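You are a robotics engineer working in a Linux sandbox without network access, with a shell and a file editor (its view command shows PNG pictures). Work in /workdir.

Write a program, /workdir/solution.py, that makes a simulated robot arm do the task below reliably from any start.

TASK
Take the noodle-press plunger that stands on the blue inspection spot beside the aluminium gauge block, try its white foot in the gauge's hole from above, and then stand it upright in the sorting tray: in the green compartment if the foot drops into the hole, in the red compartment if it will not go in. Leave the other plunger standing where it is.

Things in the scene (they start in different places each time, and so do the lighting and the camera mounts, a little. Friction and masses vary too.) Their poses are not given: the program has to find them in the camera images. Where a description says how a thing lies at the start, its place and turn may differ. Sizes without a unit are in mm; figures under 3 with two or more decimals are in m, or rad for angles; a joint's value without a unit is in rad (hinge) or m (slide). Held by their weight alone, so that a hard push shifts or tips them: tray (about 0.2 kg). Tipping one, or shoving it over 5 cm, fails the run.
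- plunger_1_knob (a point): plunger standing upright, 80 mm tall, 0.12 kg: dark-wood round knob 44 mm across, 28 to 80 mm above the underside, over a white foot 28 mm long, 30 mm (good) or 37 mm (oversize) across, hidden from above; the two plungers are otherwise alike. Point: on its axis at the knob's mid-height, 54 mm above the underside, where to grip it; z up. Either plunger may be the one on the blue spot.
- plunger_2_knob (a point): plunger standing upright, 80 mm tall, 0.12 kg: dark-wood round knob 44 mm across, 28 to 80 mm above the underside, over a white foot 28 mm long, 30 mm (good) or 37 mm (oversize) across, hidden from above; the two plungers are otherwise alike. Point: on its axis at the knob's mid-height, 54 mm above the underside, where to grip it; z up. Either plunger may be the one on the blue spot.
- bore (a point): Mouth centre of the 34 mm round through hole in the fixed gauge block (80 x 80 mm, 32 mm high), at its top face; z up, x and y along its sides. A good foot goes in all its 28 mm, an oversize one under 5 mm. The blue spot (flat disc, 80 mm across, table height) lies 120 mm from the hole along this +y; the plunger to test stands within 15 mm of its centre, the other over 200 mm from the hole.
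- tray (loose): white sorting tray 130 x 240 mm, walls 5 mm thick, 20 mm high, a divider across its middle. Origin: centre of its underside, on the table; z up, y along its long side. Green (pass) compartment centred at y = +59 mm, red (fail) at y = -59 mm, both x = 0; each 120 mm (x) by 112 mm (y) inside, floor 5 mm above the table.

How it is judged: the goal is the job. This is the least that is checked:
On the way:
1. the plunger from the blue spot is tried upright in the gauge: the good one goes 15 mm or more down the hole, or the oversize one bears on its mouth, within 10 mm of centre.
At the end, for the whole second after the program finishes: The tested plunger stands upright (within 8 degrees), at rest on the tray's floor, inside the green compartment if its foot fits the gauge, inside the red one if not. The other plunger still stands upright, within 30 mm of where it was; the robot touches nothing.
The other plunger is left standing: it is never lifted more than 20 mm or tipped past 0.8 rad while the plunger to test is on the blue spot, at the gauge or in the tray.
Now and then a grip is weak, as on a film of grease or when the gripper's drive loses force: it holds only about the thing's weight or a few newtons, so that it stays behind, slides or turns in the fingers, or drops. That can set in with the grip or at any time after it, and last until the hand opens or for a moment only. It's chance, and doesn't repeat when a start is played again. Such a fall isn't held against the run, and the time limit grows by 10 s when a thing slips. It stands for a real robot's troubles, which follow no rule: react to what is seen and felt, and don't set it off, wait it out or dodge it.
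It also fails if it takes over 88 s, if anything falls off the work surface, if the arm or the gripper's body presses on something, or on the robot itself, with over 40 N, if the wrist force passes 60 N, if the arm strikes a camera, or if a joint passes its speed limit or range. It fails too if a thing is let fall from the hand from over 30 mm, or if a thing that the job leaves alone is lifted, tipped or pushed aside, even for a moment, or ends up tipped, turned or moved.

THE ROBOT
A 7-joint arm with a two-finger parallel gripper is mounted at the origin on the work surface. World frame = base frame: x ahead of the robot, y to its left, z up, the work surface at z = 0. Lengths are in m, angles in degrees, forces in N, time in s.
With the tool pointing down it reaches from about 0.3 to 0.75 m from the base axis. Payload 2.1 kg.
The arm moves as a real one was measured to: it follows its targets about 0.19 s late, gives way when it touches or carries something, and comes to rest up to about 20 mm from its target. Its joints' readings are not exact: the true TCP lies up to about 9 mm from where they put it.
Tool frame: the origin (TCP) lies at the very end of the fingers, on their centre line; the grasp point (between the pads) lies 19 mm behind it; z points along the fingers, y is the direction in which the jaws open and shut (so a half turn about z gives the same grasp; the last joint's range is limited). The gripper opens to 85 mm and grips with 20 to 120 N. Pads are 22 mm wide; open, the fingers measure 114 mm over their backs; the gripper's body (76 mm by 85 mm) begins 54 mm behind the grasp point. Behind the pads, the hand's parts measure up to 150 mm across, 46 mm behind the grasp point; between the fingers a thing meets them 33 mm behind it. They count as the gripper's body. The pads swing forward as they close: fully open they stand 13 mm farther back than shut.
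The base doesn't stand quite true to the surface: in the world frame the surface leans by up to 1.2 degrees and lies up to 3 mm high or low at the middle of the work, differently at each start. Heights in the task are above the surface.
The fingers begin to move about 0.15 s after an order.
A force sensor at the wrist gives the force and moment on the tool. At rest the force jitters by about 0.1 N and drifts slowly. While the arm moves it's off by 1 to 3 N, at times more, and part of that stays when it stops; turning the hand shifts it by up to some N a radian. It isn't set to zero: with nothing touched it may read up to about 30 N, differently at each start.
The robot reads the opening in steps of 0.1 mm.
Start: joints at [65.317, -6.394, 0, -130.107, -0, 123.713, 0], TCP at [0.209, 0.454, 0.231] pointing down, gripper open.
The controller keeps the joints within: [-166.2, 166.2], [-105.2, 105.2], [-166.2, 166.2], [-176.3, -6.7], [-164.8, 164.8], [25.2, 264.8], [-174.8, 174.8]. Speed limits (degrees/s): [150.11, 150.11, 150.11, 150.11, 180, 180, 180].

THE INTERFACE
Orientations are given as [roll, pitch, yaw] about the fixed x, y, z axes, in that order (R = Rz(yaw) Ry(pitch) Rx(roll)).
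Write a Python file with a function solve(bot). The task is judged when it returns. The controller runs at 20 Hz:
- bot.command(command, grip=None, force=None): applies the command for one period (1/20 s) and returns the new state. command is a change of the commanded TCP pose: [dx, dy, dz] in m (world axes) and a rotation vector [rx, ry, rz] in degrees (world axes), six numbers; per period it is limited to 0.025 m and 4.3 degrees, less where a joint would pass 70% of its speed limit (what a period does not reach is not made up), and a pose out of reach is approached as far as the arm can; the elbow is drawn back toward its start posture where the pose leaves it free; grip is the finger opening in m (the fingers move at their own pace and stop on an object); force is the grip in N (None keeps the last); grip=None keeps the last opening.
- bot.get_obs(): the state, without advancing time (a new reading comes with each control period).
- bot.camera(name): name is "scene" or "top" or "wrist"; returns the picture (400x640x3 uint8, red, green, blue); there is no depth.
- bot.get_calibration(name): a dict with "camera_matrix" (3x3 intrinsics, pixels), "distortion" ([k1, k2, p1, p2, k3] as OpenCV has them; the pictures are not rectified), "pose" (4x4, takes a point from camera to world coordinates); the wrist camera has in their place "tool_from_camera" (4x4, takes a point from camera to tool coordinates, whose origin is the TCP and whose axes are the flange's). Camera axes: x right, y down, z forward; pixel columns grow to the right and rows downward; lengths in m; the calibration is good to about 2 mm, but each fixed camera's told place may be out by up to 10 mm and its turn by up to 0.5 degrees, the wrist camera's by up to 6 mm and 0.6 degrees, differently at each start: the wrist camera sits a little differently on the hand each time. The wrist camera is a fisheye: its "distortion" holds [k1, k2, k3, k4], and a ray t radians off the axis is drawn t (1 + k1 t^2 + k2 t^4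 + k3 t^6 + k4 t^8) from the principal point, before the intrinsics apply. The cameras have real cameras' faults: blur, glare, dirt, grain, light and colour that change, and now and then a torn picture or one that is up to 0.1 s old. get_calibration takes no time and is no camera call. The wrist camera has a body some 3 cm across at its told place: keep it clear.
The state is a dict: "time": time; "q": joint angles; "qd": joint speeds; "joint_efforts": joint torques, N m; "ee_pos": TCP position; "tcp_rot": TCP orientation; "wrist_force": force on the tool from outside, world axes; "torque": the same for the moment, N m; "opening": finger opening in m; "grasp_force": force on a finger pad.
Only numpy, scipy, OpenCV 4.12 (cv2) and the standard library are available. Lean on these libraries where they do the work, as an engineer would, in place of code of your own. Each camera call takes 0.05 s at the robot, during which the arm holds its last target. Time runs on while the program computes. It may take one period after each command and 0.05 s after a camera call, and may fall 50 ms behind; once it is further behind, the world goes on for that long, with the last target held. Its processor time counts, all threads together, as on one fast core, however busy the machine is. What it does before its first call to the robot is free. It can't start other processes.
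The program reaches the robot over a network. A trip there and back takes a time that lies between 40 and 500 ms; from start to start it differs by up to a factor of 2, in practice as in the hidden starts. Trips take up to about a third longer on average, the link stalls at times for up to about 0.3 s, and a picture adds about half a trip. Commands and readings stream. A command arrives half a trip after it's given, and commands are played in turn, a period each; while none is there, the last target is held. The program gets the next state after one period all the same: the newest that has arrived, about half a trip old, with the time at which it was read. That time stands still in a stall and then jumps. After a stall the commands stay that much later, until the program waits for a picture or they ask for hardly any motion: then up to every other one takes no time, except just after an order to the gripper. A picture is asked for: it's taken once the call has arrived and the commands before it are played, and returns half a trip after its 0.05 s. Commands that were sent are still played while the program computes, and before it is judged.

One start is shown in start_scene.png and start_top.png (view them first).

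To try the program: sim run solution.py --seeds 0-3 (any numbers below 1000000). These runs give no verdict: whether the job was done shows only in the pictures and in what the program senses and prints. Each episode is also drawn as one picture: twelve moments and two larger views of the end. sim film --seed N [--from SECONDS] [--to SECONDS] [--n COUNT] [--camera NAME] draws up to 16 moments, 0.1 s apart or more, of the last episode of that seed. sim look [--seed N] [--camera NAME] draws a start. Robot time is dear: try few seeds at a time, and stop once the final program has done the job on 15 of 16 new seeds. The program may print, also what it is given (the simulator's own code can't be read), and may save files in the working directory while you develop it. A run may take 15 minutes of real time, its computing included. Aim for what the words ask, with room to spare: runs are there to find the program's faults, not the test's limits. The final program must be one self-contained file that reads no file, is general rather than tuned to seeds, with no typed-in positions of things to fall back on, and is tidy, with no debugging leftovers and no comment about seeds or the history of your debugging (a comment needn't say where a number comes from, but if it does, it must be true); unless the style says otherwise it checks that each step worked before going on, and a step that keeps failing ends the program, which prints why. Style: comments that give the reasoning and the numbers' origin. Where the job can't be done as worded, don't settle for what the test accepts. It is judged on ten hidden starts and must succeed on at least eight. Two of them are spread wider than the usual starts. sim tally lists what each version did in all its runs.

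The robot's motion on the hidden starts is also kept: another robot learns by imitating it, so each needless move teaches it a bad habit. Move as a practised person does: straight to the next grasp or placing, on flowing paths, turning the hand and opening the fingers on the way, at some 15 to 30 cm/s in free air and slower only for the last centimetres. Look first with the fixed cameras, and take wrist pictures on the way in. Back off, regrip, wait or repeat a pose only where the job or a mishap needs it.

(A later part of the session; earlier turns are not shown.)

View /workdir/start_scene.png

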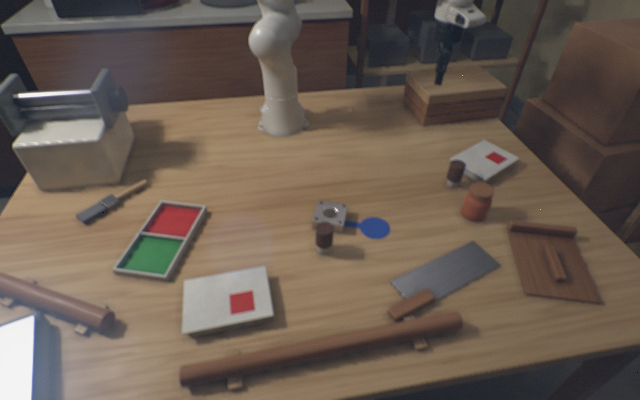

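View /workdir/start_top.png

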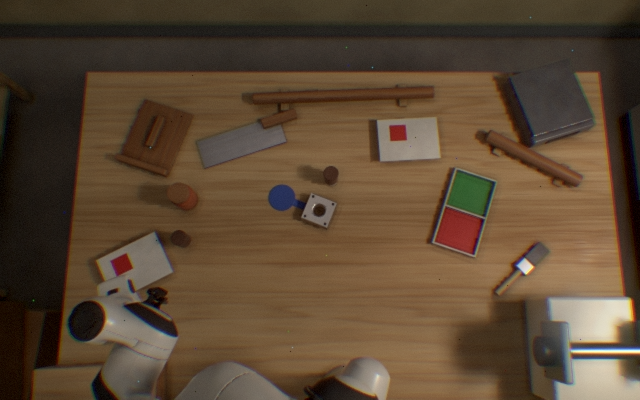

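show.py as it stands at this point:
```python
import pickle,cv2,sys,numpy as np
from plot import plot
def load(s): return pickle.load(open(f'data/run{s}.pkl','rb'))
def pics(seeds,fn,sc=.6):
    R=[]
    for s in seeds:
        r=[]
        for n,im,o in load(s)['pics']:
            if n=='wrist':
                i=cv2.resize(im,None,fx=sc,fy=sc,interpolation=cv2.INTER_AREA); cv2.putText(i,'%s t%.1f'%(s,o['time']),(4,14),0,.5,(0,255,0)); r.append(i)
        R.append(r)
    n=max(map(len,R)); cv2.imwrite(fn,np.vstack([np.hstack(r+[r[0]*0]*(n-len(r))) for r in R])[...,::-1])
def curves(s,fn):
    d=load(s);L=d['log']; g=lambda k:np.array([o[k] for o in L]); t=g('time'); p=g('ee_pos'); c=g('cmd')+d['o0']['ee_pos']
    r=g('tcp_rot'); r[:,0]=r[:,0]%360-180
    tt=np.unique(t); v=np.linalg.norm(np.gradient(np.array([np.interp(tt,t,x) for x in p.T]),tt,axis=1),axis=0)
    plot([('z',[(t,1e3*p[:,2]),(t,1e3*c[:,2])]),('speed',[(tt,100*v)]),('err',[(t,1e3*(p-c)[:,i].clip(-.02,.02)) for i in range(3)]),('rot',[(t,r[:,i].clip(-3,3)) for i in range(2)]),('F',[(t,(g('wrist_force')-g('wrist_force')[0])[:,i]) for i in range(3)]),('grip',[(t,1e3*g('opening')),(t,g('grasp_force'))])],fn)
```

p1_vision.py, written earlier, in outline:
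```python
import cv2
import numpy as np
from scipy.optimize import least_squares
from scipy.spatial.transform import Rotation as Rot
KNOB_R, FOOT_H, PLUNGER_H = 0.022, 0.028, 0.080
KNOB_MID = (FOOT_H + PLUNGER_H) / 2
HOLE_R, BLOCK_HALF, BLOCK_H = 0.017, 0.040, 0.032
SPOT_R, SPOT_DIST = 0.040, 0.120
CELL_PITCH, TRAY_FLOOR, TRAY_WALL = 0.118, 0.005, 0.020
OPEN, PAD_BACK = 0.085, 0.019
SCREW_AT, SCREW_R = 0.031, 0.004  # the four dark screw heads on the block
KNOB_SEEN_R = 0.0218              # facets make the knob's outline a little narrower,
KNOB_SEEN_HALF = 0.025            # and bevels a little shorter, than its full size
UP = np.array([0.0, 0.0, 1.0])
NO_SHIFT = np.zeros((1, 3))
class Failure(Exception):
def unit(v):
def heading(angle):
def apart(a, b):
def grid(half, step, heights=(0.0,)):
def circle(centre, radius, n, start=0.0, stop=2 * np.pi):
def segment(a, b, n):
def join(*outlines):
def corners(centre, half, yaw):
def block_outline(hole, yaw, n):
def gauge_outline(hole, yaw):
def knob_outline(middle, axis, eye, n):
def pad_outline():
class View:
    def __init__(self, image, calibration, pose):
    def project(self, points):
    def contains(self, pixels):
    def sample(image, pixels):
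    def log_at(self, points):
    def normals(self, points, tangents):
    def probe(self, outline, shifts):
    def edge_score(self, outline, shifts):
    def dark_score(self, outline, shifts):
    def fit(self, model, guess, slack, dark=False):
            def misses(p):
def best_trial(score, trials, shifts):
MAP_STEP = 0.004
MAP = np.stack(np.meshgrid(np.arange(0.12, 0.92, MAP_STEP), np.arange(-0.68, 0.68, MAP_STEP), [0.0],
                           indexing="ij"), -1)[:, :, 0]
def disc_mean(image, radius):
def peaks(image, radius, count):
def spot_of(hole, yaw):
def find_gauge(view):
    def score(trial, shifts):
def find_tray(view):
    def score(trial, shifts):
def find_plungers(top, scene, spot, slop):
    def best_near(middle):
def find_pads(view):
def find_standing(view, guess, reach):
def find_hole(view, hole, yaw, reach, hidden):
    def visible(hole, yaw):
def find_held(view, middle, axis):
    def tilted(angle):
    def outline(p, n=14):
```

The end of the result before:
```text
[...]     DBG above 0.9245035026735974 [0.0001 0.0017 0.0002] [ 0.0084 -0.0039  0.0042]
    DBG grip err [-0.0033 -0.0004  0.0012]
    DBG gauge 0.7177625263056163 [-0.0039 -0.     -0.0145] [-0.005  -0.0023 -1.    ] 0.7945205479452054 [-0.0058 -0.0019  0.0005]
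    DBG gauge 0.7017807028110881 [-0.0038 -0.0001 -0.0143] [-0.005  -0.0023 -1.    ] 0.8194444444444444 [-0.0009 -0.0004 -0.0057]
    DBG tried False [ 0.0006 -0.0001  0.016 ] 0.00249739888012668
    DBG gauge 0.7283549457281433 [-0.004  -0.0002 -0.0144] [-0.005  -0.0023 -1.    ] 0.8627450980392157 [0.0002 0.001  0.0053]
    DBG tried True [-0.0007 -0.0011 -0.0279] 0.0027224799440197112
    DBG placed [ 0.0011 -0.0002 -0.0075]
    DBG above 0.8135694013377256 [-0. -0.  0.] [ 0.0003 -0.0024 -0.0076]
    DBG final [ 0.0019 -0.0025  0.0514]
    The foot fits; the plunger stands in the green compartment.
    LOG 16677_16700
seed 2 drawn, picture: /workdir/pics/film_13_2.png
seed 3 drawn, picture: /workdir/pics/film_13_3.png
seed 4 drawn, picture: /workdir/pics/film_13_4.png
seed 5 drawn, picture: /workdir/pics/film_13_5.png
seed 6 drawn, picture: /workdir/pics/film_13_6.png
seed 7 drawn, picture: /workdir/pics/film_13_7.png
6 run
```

```bash
cd /workdir; python3 -c "
from show import *
pics([2,3,4,6],'m1.png',.4); curves(6,'m2.png')
d=load(6);L=d['log']
for o in L[::3]:
    if 7<o['time']<19: print('%.2f'%o['time'],(1e3*o['ee_pos']).round(1),(1e3*(o['cmd']+d['o0']['ee_pos'])).round(1),(o['wrist_force']-L[0]['wrist_force']).round(1),o['tcp_rot'].round(1))
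print([(n,o['time']) for n,i,o in d['pics']])"
```

View /workdir/m1.png

View /workdir/m2.png

```text
7.15 [485.   78.9  39.6] [484.9  77.5  86.1] [ 0.1 -0.2 -1.4] [179.5   0.6  -6.2]
7.30 [486.5  78.9  42.1] [486.   69.1 104.9] [-0.2 -0.1 -1.6] [179.6   0.3  -6.2]
7.45 [489.   79.   53.8] [487.5  49.8 115.7] [-0.1 -0.1 -1.9] [ 1.798e+02 -1.000e-01 -6.000e+00]
7.60 [489.2  77.8  74.3] [489.9  24.7 116.5] [-0.3 -0.  -1.7] [ 1.799e+02 -1.000e-01 -5.800e+00]
7.73 [490.1  70.9  93.9] [493.2  -1.  116.5] [ 0.2  0.2 -0.6] [-179.9   -0.3   -6.1]
7.88 [492.4  52.8 108.7] [496.5 -22.7 116.5] [-0.1  0.3  0.3] [-179.8   -0.6   -6.2]
8.04 [494.9  23.9 112.1] [498.3 -35.6 111.8] [ 0.1 -0.7 -1.8] [-179.8   -0.8   -6.3]
8.20 [495.4  -5.4 112.1] [498.6 -37.2 102.2] [-0.  -1.  -1.3] [-179.9   -0.8   -6.3]
8.31 [495.  -21.4 112.1] [498.7 -37.2  95.5] [ 0.  -1.4 -1.4] [-180.    -0.8   -6.3]
8.49 [493.3 -36.4 108.8] [499.  -37.2  95.5] [ 0.2 -0.9 -0.9] [179.9  -0.5  -6.4]
8.64 [490.4 -38.  101. ] [499.  -37.2  95.5] [-0.2 -0.6 -1.2] [179.7   0.3  -6.3]
9.26 [491.9 -36.7  92.4] [513.8 -40.4  91.3] [-0.  -0.5 -1.6] [179.6   0.7  -6.1]
9.42 [491.9 -36.7  92.4] [514.3 -40.2  86.1] [ 0.1 -0.6 -1.6] [179.6   0.7  -6.1]
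9.57 [497.3 -37.7  93.2] [514.2 -40.1  80.8] [-0.3 -0.1 -1.1] [179.6   0.5  -6.1]
9.72 [504.4 -39.9  90.1] [514.  -39.8  80.2] [ 0.1 -0.2 -1.4] [179.4   0.4  -6.1]
9.87 [506.1 -40.6  84.2] [514.4 -39.6  74.9] [ 0.  -0.1 -1.6] [179.3   0.6  -6.1]
10.02 [505.9 -40.3  78.7] [514.8 -39.3  69.7] [ 0.1 -0.1 -1.6] [179.3   0.8  -6. ]
10.17 [506.  -39.9  76.2] [515.1 -39.3  64.4] [-0.  -0.2 -1. ] [179.3   0.8  -6. ]
10.32 [506.6 -39.6  73.4] [515.  -39.3  61.7] [-0.2 -0.4 -1. ] [179.3   0.7  -6. ]
10.46 [507.6 -39.4  70.5] [514.9 -39.3  58. ] [-0.6  0.2  2.5] [179.3   0.6  -5.9]
10.62 [509.2 -39.4  70.5] [514.8 -39.3  57.8] [-0.9 -0.3  5.1] [179.4   0.3  -5.9]
11.28 [510.9 -39.4  70.4] [513.1 -39.3  58.1] [-1.9 -0.3  8.2] [179.5  -0.   -6. ]
11.43 [510.9 -39.4  70.4] [511.3 -39.2  65.8] [-2.  -0.4  8.3] [179.5  -0.   -6. ]
11.55 [510.9 -39.4  70.4] [510.1 -39.1  74.4] [-1.8 -0.4  8.4] [179.5  -0.   -6. ]
11.74 [511.  -39.5  70.5] [509.6 -39.1  76.1] [-1.5 -0.4  6.6] [179.6  -0.   -6. ]
11.88 [511.1 -39.5  70.6] [509.6 -39.1  76.1] [-0.9 -0.4  2.1] [179.6  -0.   -6. ]
12.56 [511.1 -39.6  70.7] [503.8 -38.9  90.4] [-0.7 -0.8  1.2] [ 1.797e+02 -1.000e-01 -6.100e+00]
12.70 [511.1 -39.6  70.7] [503.8 -38.9  85.2] [-0.7 -0.7  1.2] [ 1.797e+02 -1.000e-01 -6.100e+00]
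12.88 [511.6 -39.4  71.9] [503.8 -38.9  79.9] [-0.5 -0.2 -1.6] [ 1.797e+02 -1.000e-01 -6.100e+00]
13.02 [512.7 -38.9  76.4] [503.6 -39.   74.7] [ 0.3 -0.3 -1.3] [179.8  -0.5  -6.1]
13.18 [510.9 -38.5  76.5] [502.7 -39.3  74.7] [ 0.2 -0.2 -1.3] [179.9  -0.4  -6.1]
13.31 [507.7 -38.3  74.3] [501.  -39.6  74.7] [ 0.1 -0.8 -1.7] [ 1.799e+02 -1.000e-01 -6.100e+00]
13.47 [504.6 -38.2  72.2] [502.1 -39.8  69.4] [-0.2 -0.3 -1.5] [179.9   0.3  -6.1]
13.62 [503.3 -38.4  71.3] [503.3 -40.1  64.2] [ 0.  -0.4 -1.4] [179.9   0.4  -6.1]
13.78 [502.5 -38.6  70.8] [503.4 -40.1  60.2] [ 0.2 -0.5  0.8] [179.9   0.5  -6.2]
13.92 [502.6 -38.6  70.8] [503.4 -40.1  60.2] [-0.5 -0.3  3.4] [179.9   0.5  -6.2]
14.06 [502.8 -38.6  70.7] [503.3 -40.1  60.1] [-1.3 -0.3  6.1] [180.    0.4  -6.2]
14.59 [502.8 -38.7  70.7] [503.3 -40.1  60.9] [-1.3 -0.1  6.4] [-180.     0.4   -6.2]
14.92 [502.8 -38.7  70.7] [504.4 -40.4  64.3] [-1.4 -0.4  6.4] [-180.     0.4   -6.2]
15.06 [502.8 -38.7  70.7] [505.2 -40.7  72.3] [-1.4 -0.3  6.5] [-180.     0.4   -6.2]
15.22 [502.8 -38.7  70.7] [505.9 -40.8  78.7] [-1.3 -0.2  6.7] [-180.     0.4   -6.3]
15.34 [502.9 -38.7  70.8] [506.2 -40.9  78.9] [-0.9 -0.3  4.3] [-179.9    0.4   -6.3]
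15.50 [503.2 -38.8  71. ] [506.2 -40.9  78.9] [ 0.1 -0.3 -0.7] [-179.9    0.4   -6.3]
16.18 [503.4 -38.9  71.1] [508.4 -41.5  91.1] [ 0.2 -0.2 -1.4] [-179.9    0.4   -6.3]
16.32 [503.4 -38.9  71.1] [508.4 -41.5  85.8] [ 0.2 -0.1 -1.4] [-179.9    0.4   -6.3]
16.48 [507.2 -39.2  74.7] [508.2 -41.5  80.6] [ 0.3  0.  -1.5] [-1.799e+02 -1.000e-01 -6.300e+00]
16.62 [510.2 -39.6  78.5] [506.1 -41.3  78.8] [ 0.4 -0.5 -1.1] [-179.8   -0.6   -6.3]
16.76 [510.2 -39.6  78.5] [504.8 -41.3  78.8] [ 0.1 -0.5 -1.5] [-179.8   -0.6   -6.3]
16.88 [509.9 -39.6  77.8] [504.1 -41.3  78.8] [ 0.1 -0.4 -1.3] [-179.8   -0.5   -6.3]
17.05 [508.7 -39.6  76.6] [503.8 -41.3  78.8] [-0.  -0.4 -1.4] [-179.8   -0.4   -6.3]
17.23 [507.5 -39.6  75.8] [503.8 -41.3  78.8] [-0.2 -0.2 -1.4] [-179.8   -0.2   -6.3]
17.37 [507.1 -39.6  75.5] [503.2 -41.2  73.6] [-0.1 -0.2 -1.4] [-179.8   -0.2   -6.3]
17.53 [507.  -39.6  75.4] [502.7 -41.2  68.3] [ 0.2 -0.  -1.4] [-179.8   -0.2   -6.3]
17.67 [506.2 -39.5  74.9] [502.5 -41.2  67.1] [ 0.  -0.1 -1.6] [-1.798e+02 -1.000e-01 -6.300e+00]
17.82 [503.4 -39.3  71.8] [503.3 -41.3  64.7] [ 0.1 -0.3 -1.3] [-179.8    0.3   -6.3]
17.97 [502.9 -39.3  70.7] [503.8 -41.3  62.6] [-0.6 -0.1  5.1] [-179.8    0.4   -6.3]
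18.55 [502.9 -39.3  70.7] [504.3 -41.4  62.8] [-0.7 -0.1  5.2] [-179.8    0.4   -6.3]
18.70 [502.9 -39.3  70.8] [505.3 -41.4  69.9] [-0.9  0.   5.2] [-179.8    0.4   -6.3]
18.87 [502.9 -39.3  70.8] [505.8 -41.5  84.9] [-0.9 -0.   5.2] [-179.8    0.4   -6.3]
[('top', 0.2583), ('scene', 0.6), ('wrist', 4.4917), ('wrist', 9.0917), ('wrist', 11.0417), ('wrist', 12.4417), ('wrist', 14.55), ('wrist', 15.9667), ('wrist', 18.3833), ('wrist', 24.9583), ('wrist', 25.4167)]
```

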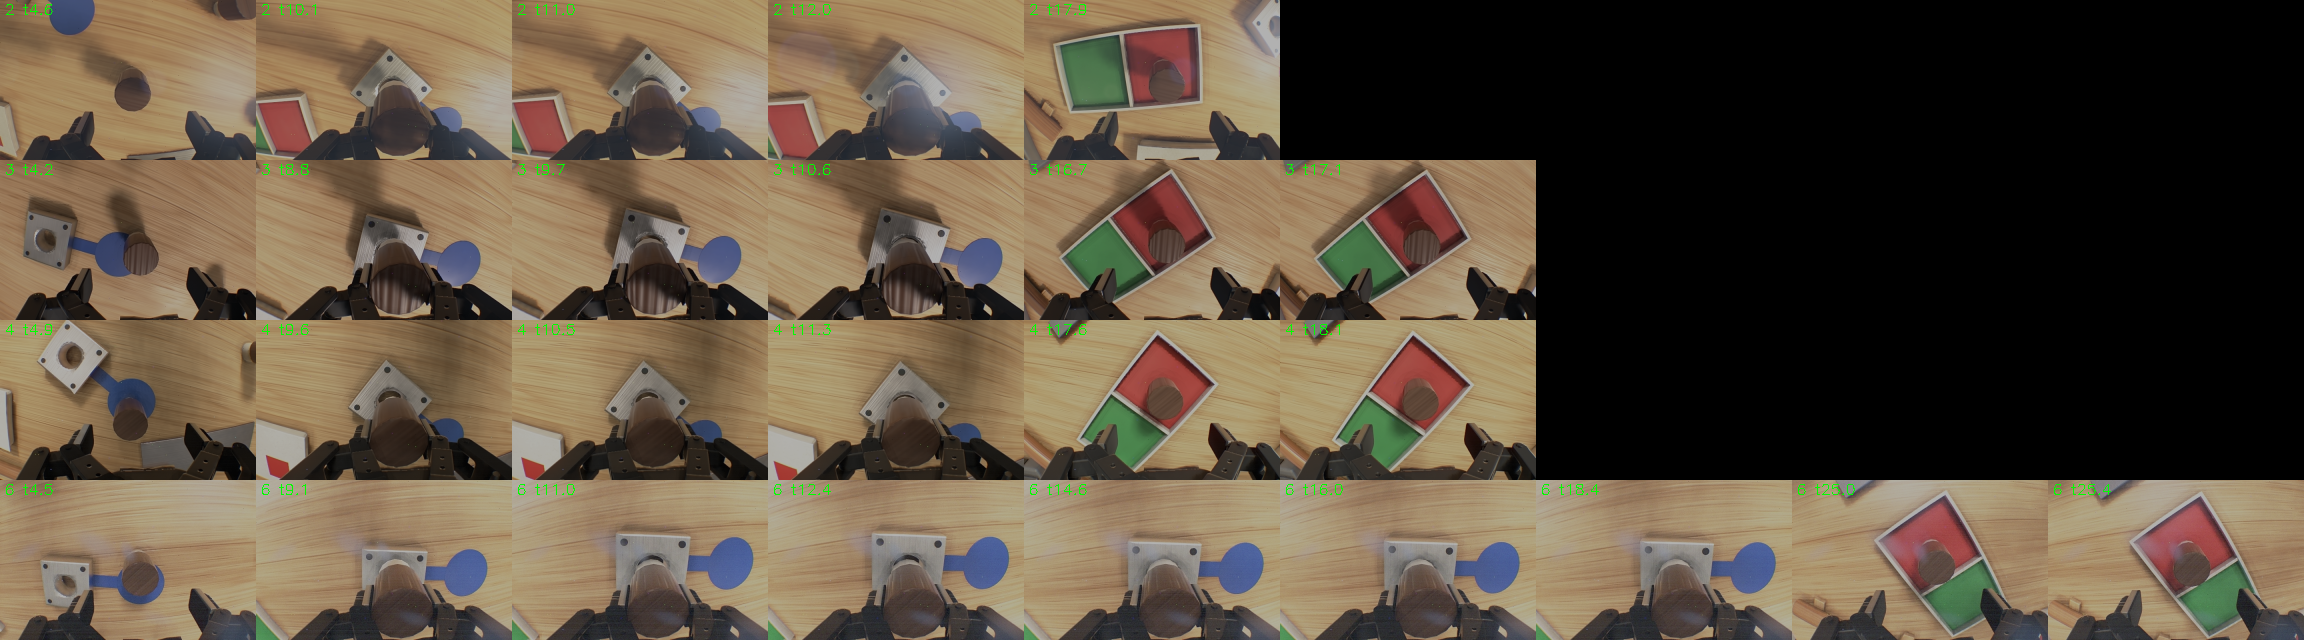

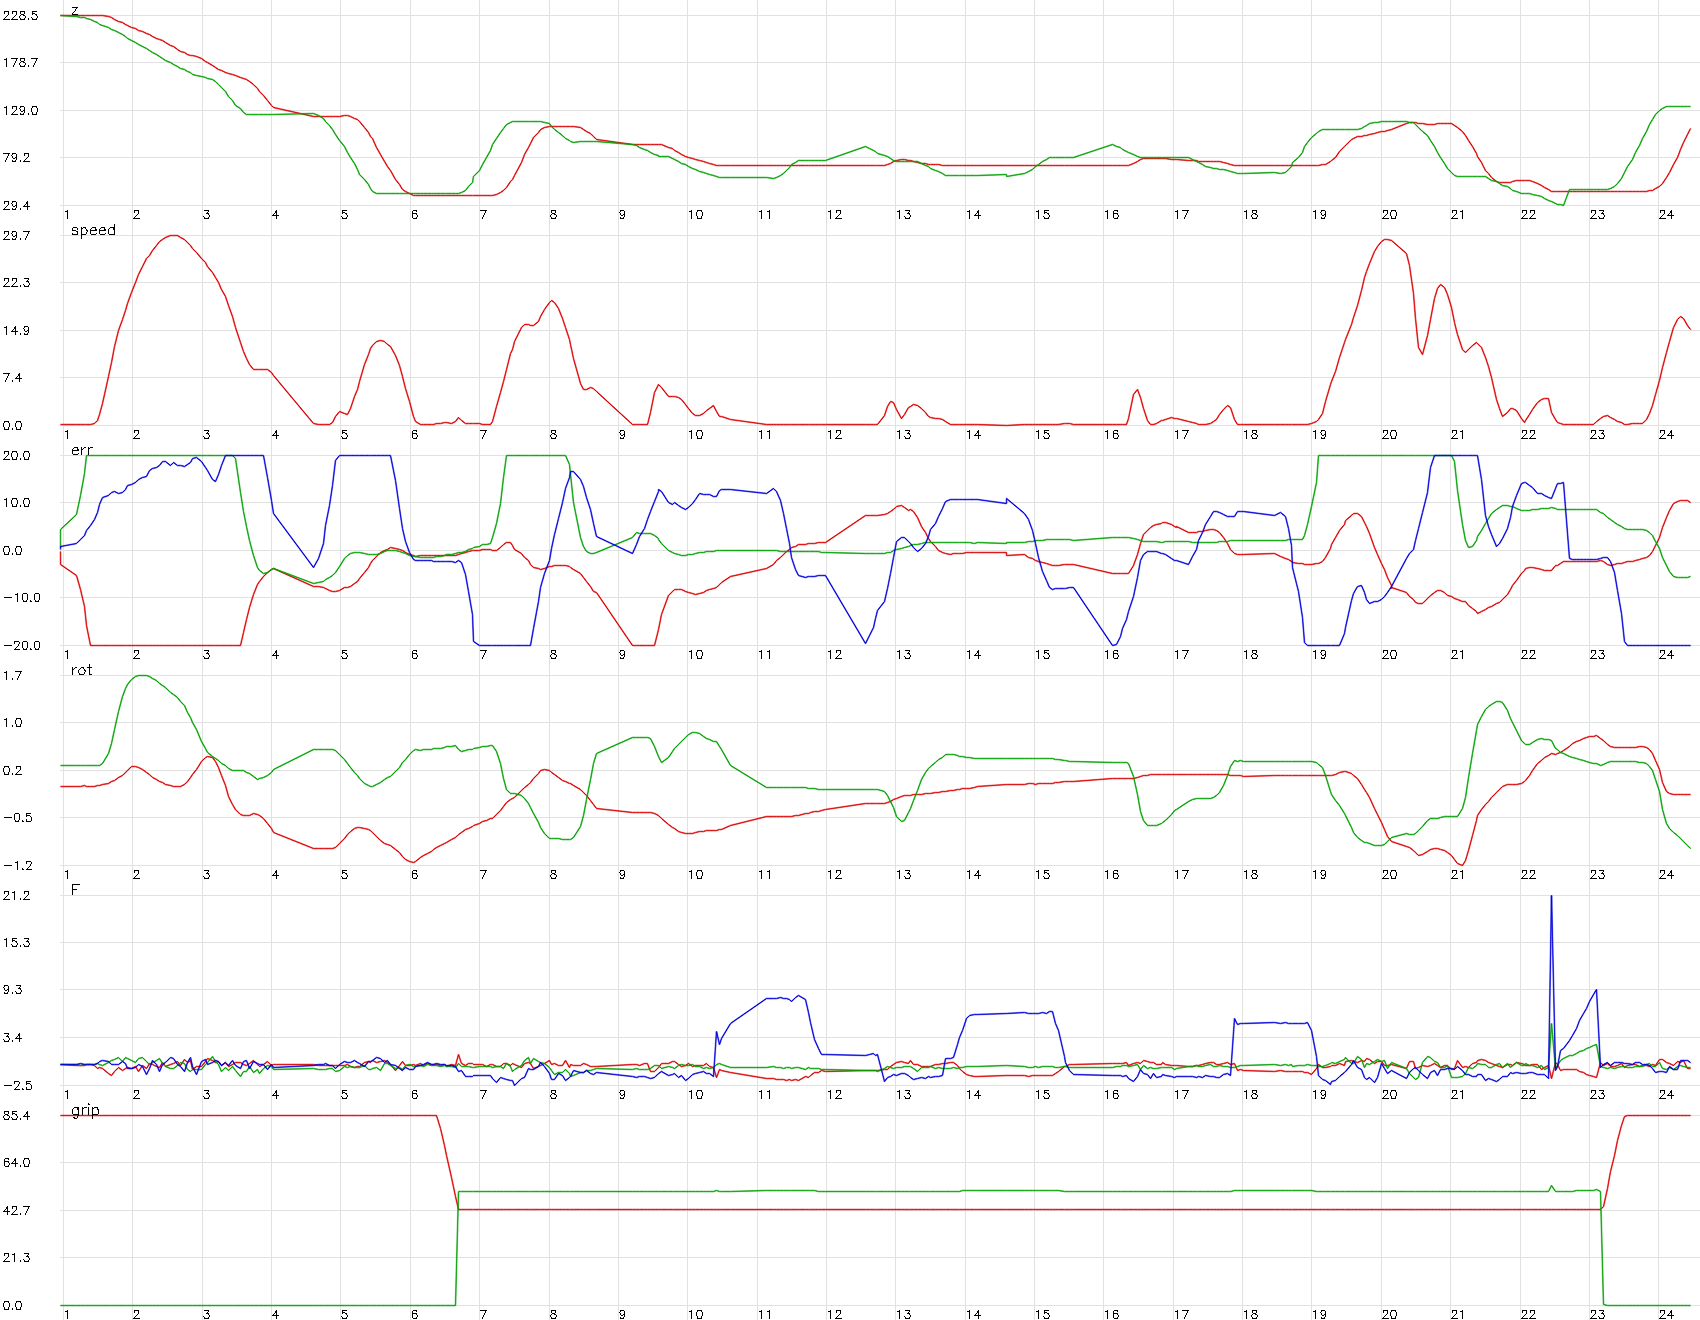

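```bash
cd /workdir; cat > tst.py <<'E'
import pickle,time,sys
from p1_vision import *
for s in map(int,sys.argv[1:]):
    d=pickle.load(open(f'data/run{s}.pkl','rb')); c=d['cal']['wrist']; M=c['tool_from_camera'].copy()
    W=[(im,o) for n,im,o in d['pics'] if n=='wrist' and o['opening']>.08 and o['ee_pos'][2]>.1]
    for im,o in W:
        q,sh=find_pads(View(im,c,M)); M[:3,3]-=sh
        T=np.eye(4);R=Rot.from_euler('xyz',o['tcp_rot'],degrees=True);T[:3,:3]=R.as_matrix();T[:3,3]=o['ee_pos']
        v=View(im,c,T@M); g=o['ee_pos']-.07*UP; r=[]
        for off in([0,0,0],[0,.1,0],[-.09,0,0],[0,-.1,0]):
            out=knob_outline(g+off,UP,v.eye,8)
            for f in(v.dark_score,v.edge_score):
                _,shift,sc=best_trial(f,[out],grid(.036,.0015,(-.01,0,.01)))
                m,q2=v.fit(lambda p:knob_outline(p,UP,v.eye,14),g+off+shift,np.full(3,.01),dark=True)
                r.append('%.2f/%.2f'%(f(knob_outline(m,UP,v.eye,14),NO_SHIFT)[0],q2))
        print(s,'pads %.2f'%q,(1e3*sh).round(1),r)
E
python3 tst.py 0 1 2 3 4 5 6 7
```

```text
0 pads 0.81 [ 2.7 -1.7 -0.7] ['0.75/0.33', '0.96/0.92', '0.08/0.23', '0.25/0.36', '0.27/0.36', '0.20/0.19', '0.10/0.25', '0.20/0.25']
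0 pads 0.94 [ 0.3 -0.2  0.1] ['0.67/0.71', '0.84/0.75', '0.07/0.17', '0.27/0.26', '0.23/0.29', '0.46/0.36', '0.07/0.23', '0.26/0.23']
1 pads 0.90 [ 2.2  4.1 -0.1] ['0.89/0.77', '0.92/0.77', '0.06/0.35', '0.26/0.44', '-0.01/0.19', '0.16/0.40', '0.12/0.38', '0.46/0.35']
1 pads 0.85 [ 0. -0.  0.] ['0.61/0.52', '0.83/0.57', '-0.07/0.25', '0.23/0.50', '0.02/0.13', '0.17/0.25', '0.02/0.14', '0.22/0.24']
2 pads 0.90 [ 4.8 -0.9  2.2] ['0.86/0.79', '0.87/0.79', '0.15/0.26', '0.28/0.14', '0.08/0.21', '0.19/0.36', '0.04/0.14', '0.19/0.19']
2 pads 0.88 [-0. -0.  0.] ['0.71/0.70', '0.82/0.70', '0.16/0.30', '0.23/0.33', '-0.19/0.26', '0.33/0.31', '0.26/0.30', '0.36/0.27']
3 pads 0.94 [-0.3 -0.2 -0.8] ['0.82/0.71', '0.86/0.73', '0.41/0.52', '0.45/0.52', '-0.01/0.12', '0.13/0.25', '0.21/0.29', '0.39/0.31']
3 pads 0.90 [-0.1  0.  -0.1] ['0.51/0.70', '0.80/0.73', '0.42/0.52', '0.45/0.50', '0.06/0.44', '0.35/0.14', '0.17/0.29', '0.31/0.38']
3 pads 0.92 [-0.  0. -0.] ['0.56/0.63', '0.80/0.67', '0.42/0.50', '0.45/0.50', '0.07/0.61', '0.21/0.60', '0.28/0.32', '0.28/0.40']
4 pads 0.92 [-1.2 -0.   6.4] ['0.70/0.70', '0.90/0.71', '0.14/0.33', '0.20/0.27', '0.03/0.17', '0.21/0.45', '0.16/0.26', '0.18/0.25']
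4 pads 0.92 [-0. -0.  0.] ['0.45/0.74', '0.86/0.73', '0.19/0.38', '0.31/0.38', '0.05/0.50', '0.12/0.50', '-0.21/0.39', '0.34/0.37']
4 pads 0.88 [-0. -0. -0.] ['0.48/0.73', '0.85/0.71', '0.20/0.51', '0.21/0.38', '0.04/0.31', '0.11/0.51', '0.20/0.51', '0.39/0.40']
5 pads 0.85 [-4.1 -1.5  4.4] ['0.96/0.93', '0.96/0.93', '0.07/0.42', '0.28/0.48', '0.04/0.08', '0.15/0.29', '-0.07/0.25', '0.29/0.32']
5 pads 0.85 [-0. -0.  0.] ['0.88/0.64', '0.89/0.64', '0.04/0.38', '0.27/0.43', '0.11/0.18', '-0.07/0.07', '0.28/0.23', '0.43/0.30']
6 pads 0.88 [ 0.4 -1.9 -2.5] ['0.71/0.75', '0.76/0.75', '-0.07/0.33', '0.25/0.48', '-0.21/0.15', '-0.10/0.15', '0.28/0.55', '0.41/0.33']
6 pads 0.90 [-0. -0. -0.] ['0.45/0.62', '0.70/0.62', '0.06/0.29', '0.31/0.39', '-0.24/0.35', '0.11/0.42', '0.02/0.43', '0.16/0.49']
6 pads 0.87 [0.1 0.1 0. ] ['0.47/0.57', '0.61/0.49', '0.04/0.39', '0.32/0.40', '-0.07/0.35', '0.46/0.40', '-0.27/0.46', '0.23/0.46']
7 pads 0.94 [0.1 1.7 0.2] ['0.92/0.85', '0.92/0.81', '0.14/0.35', '0.23/0.45', '0.01/0.50', '0.05/0.50', '0.36/0.46', '0.46/0.46']
7 pads 0.79 [-0. -0.  0.] ['0.80/0.70', '0.83/0.70', '0.11/0.27', '0.29/0.32', '0.02/0.27', '0.53/0.31', '0.03/0.33', '0.08/0.31']
```

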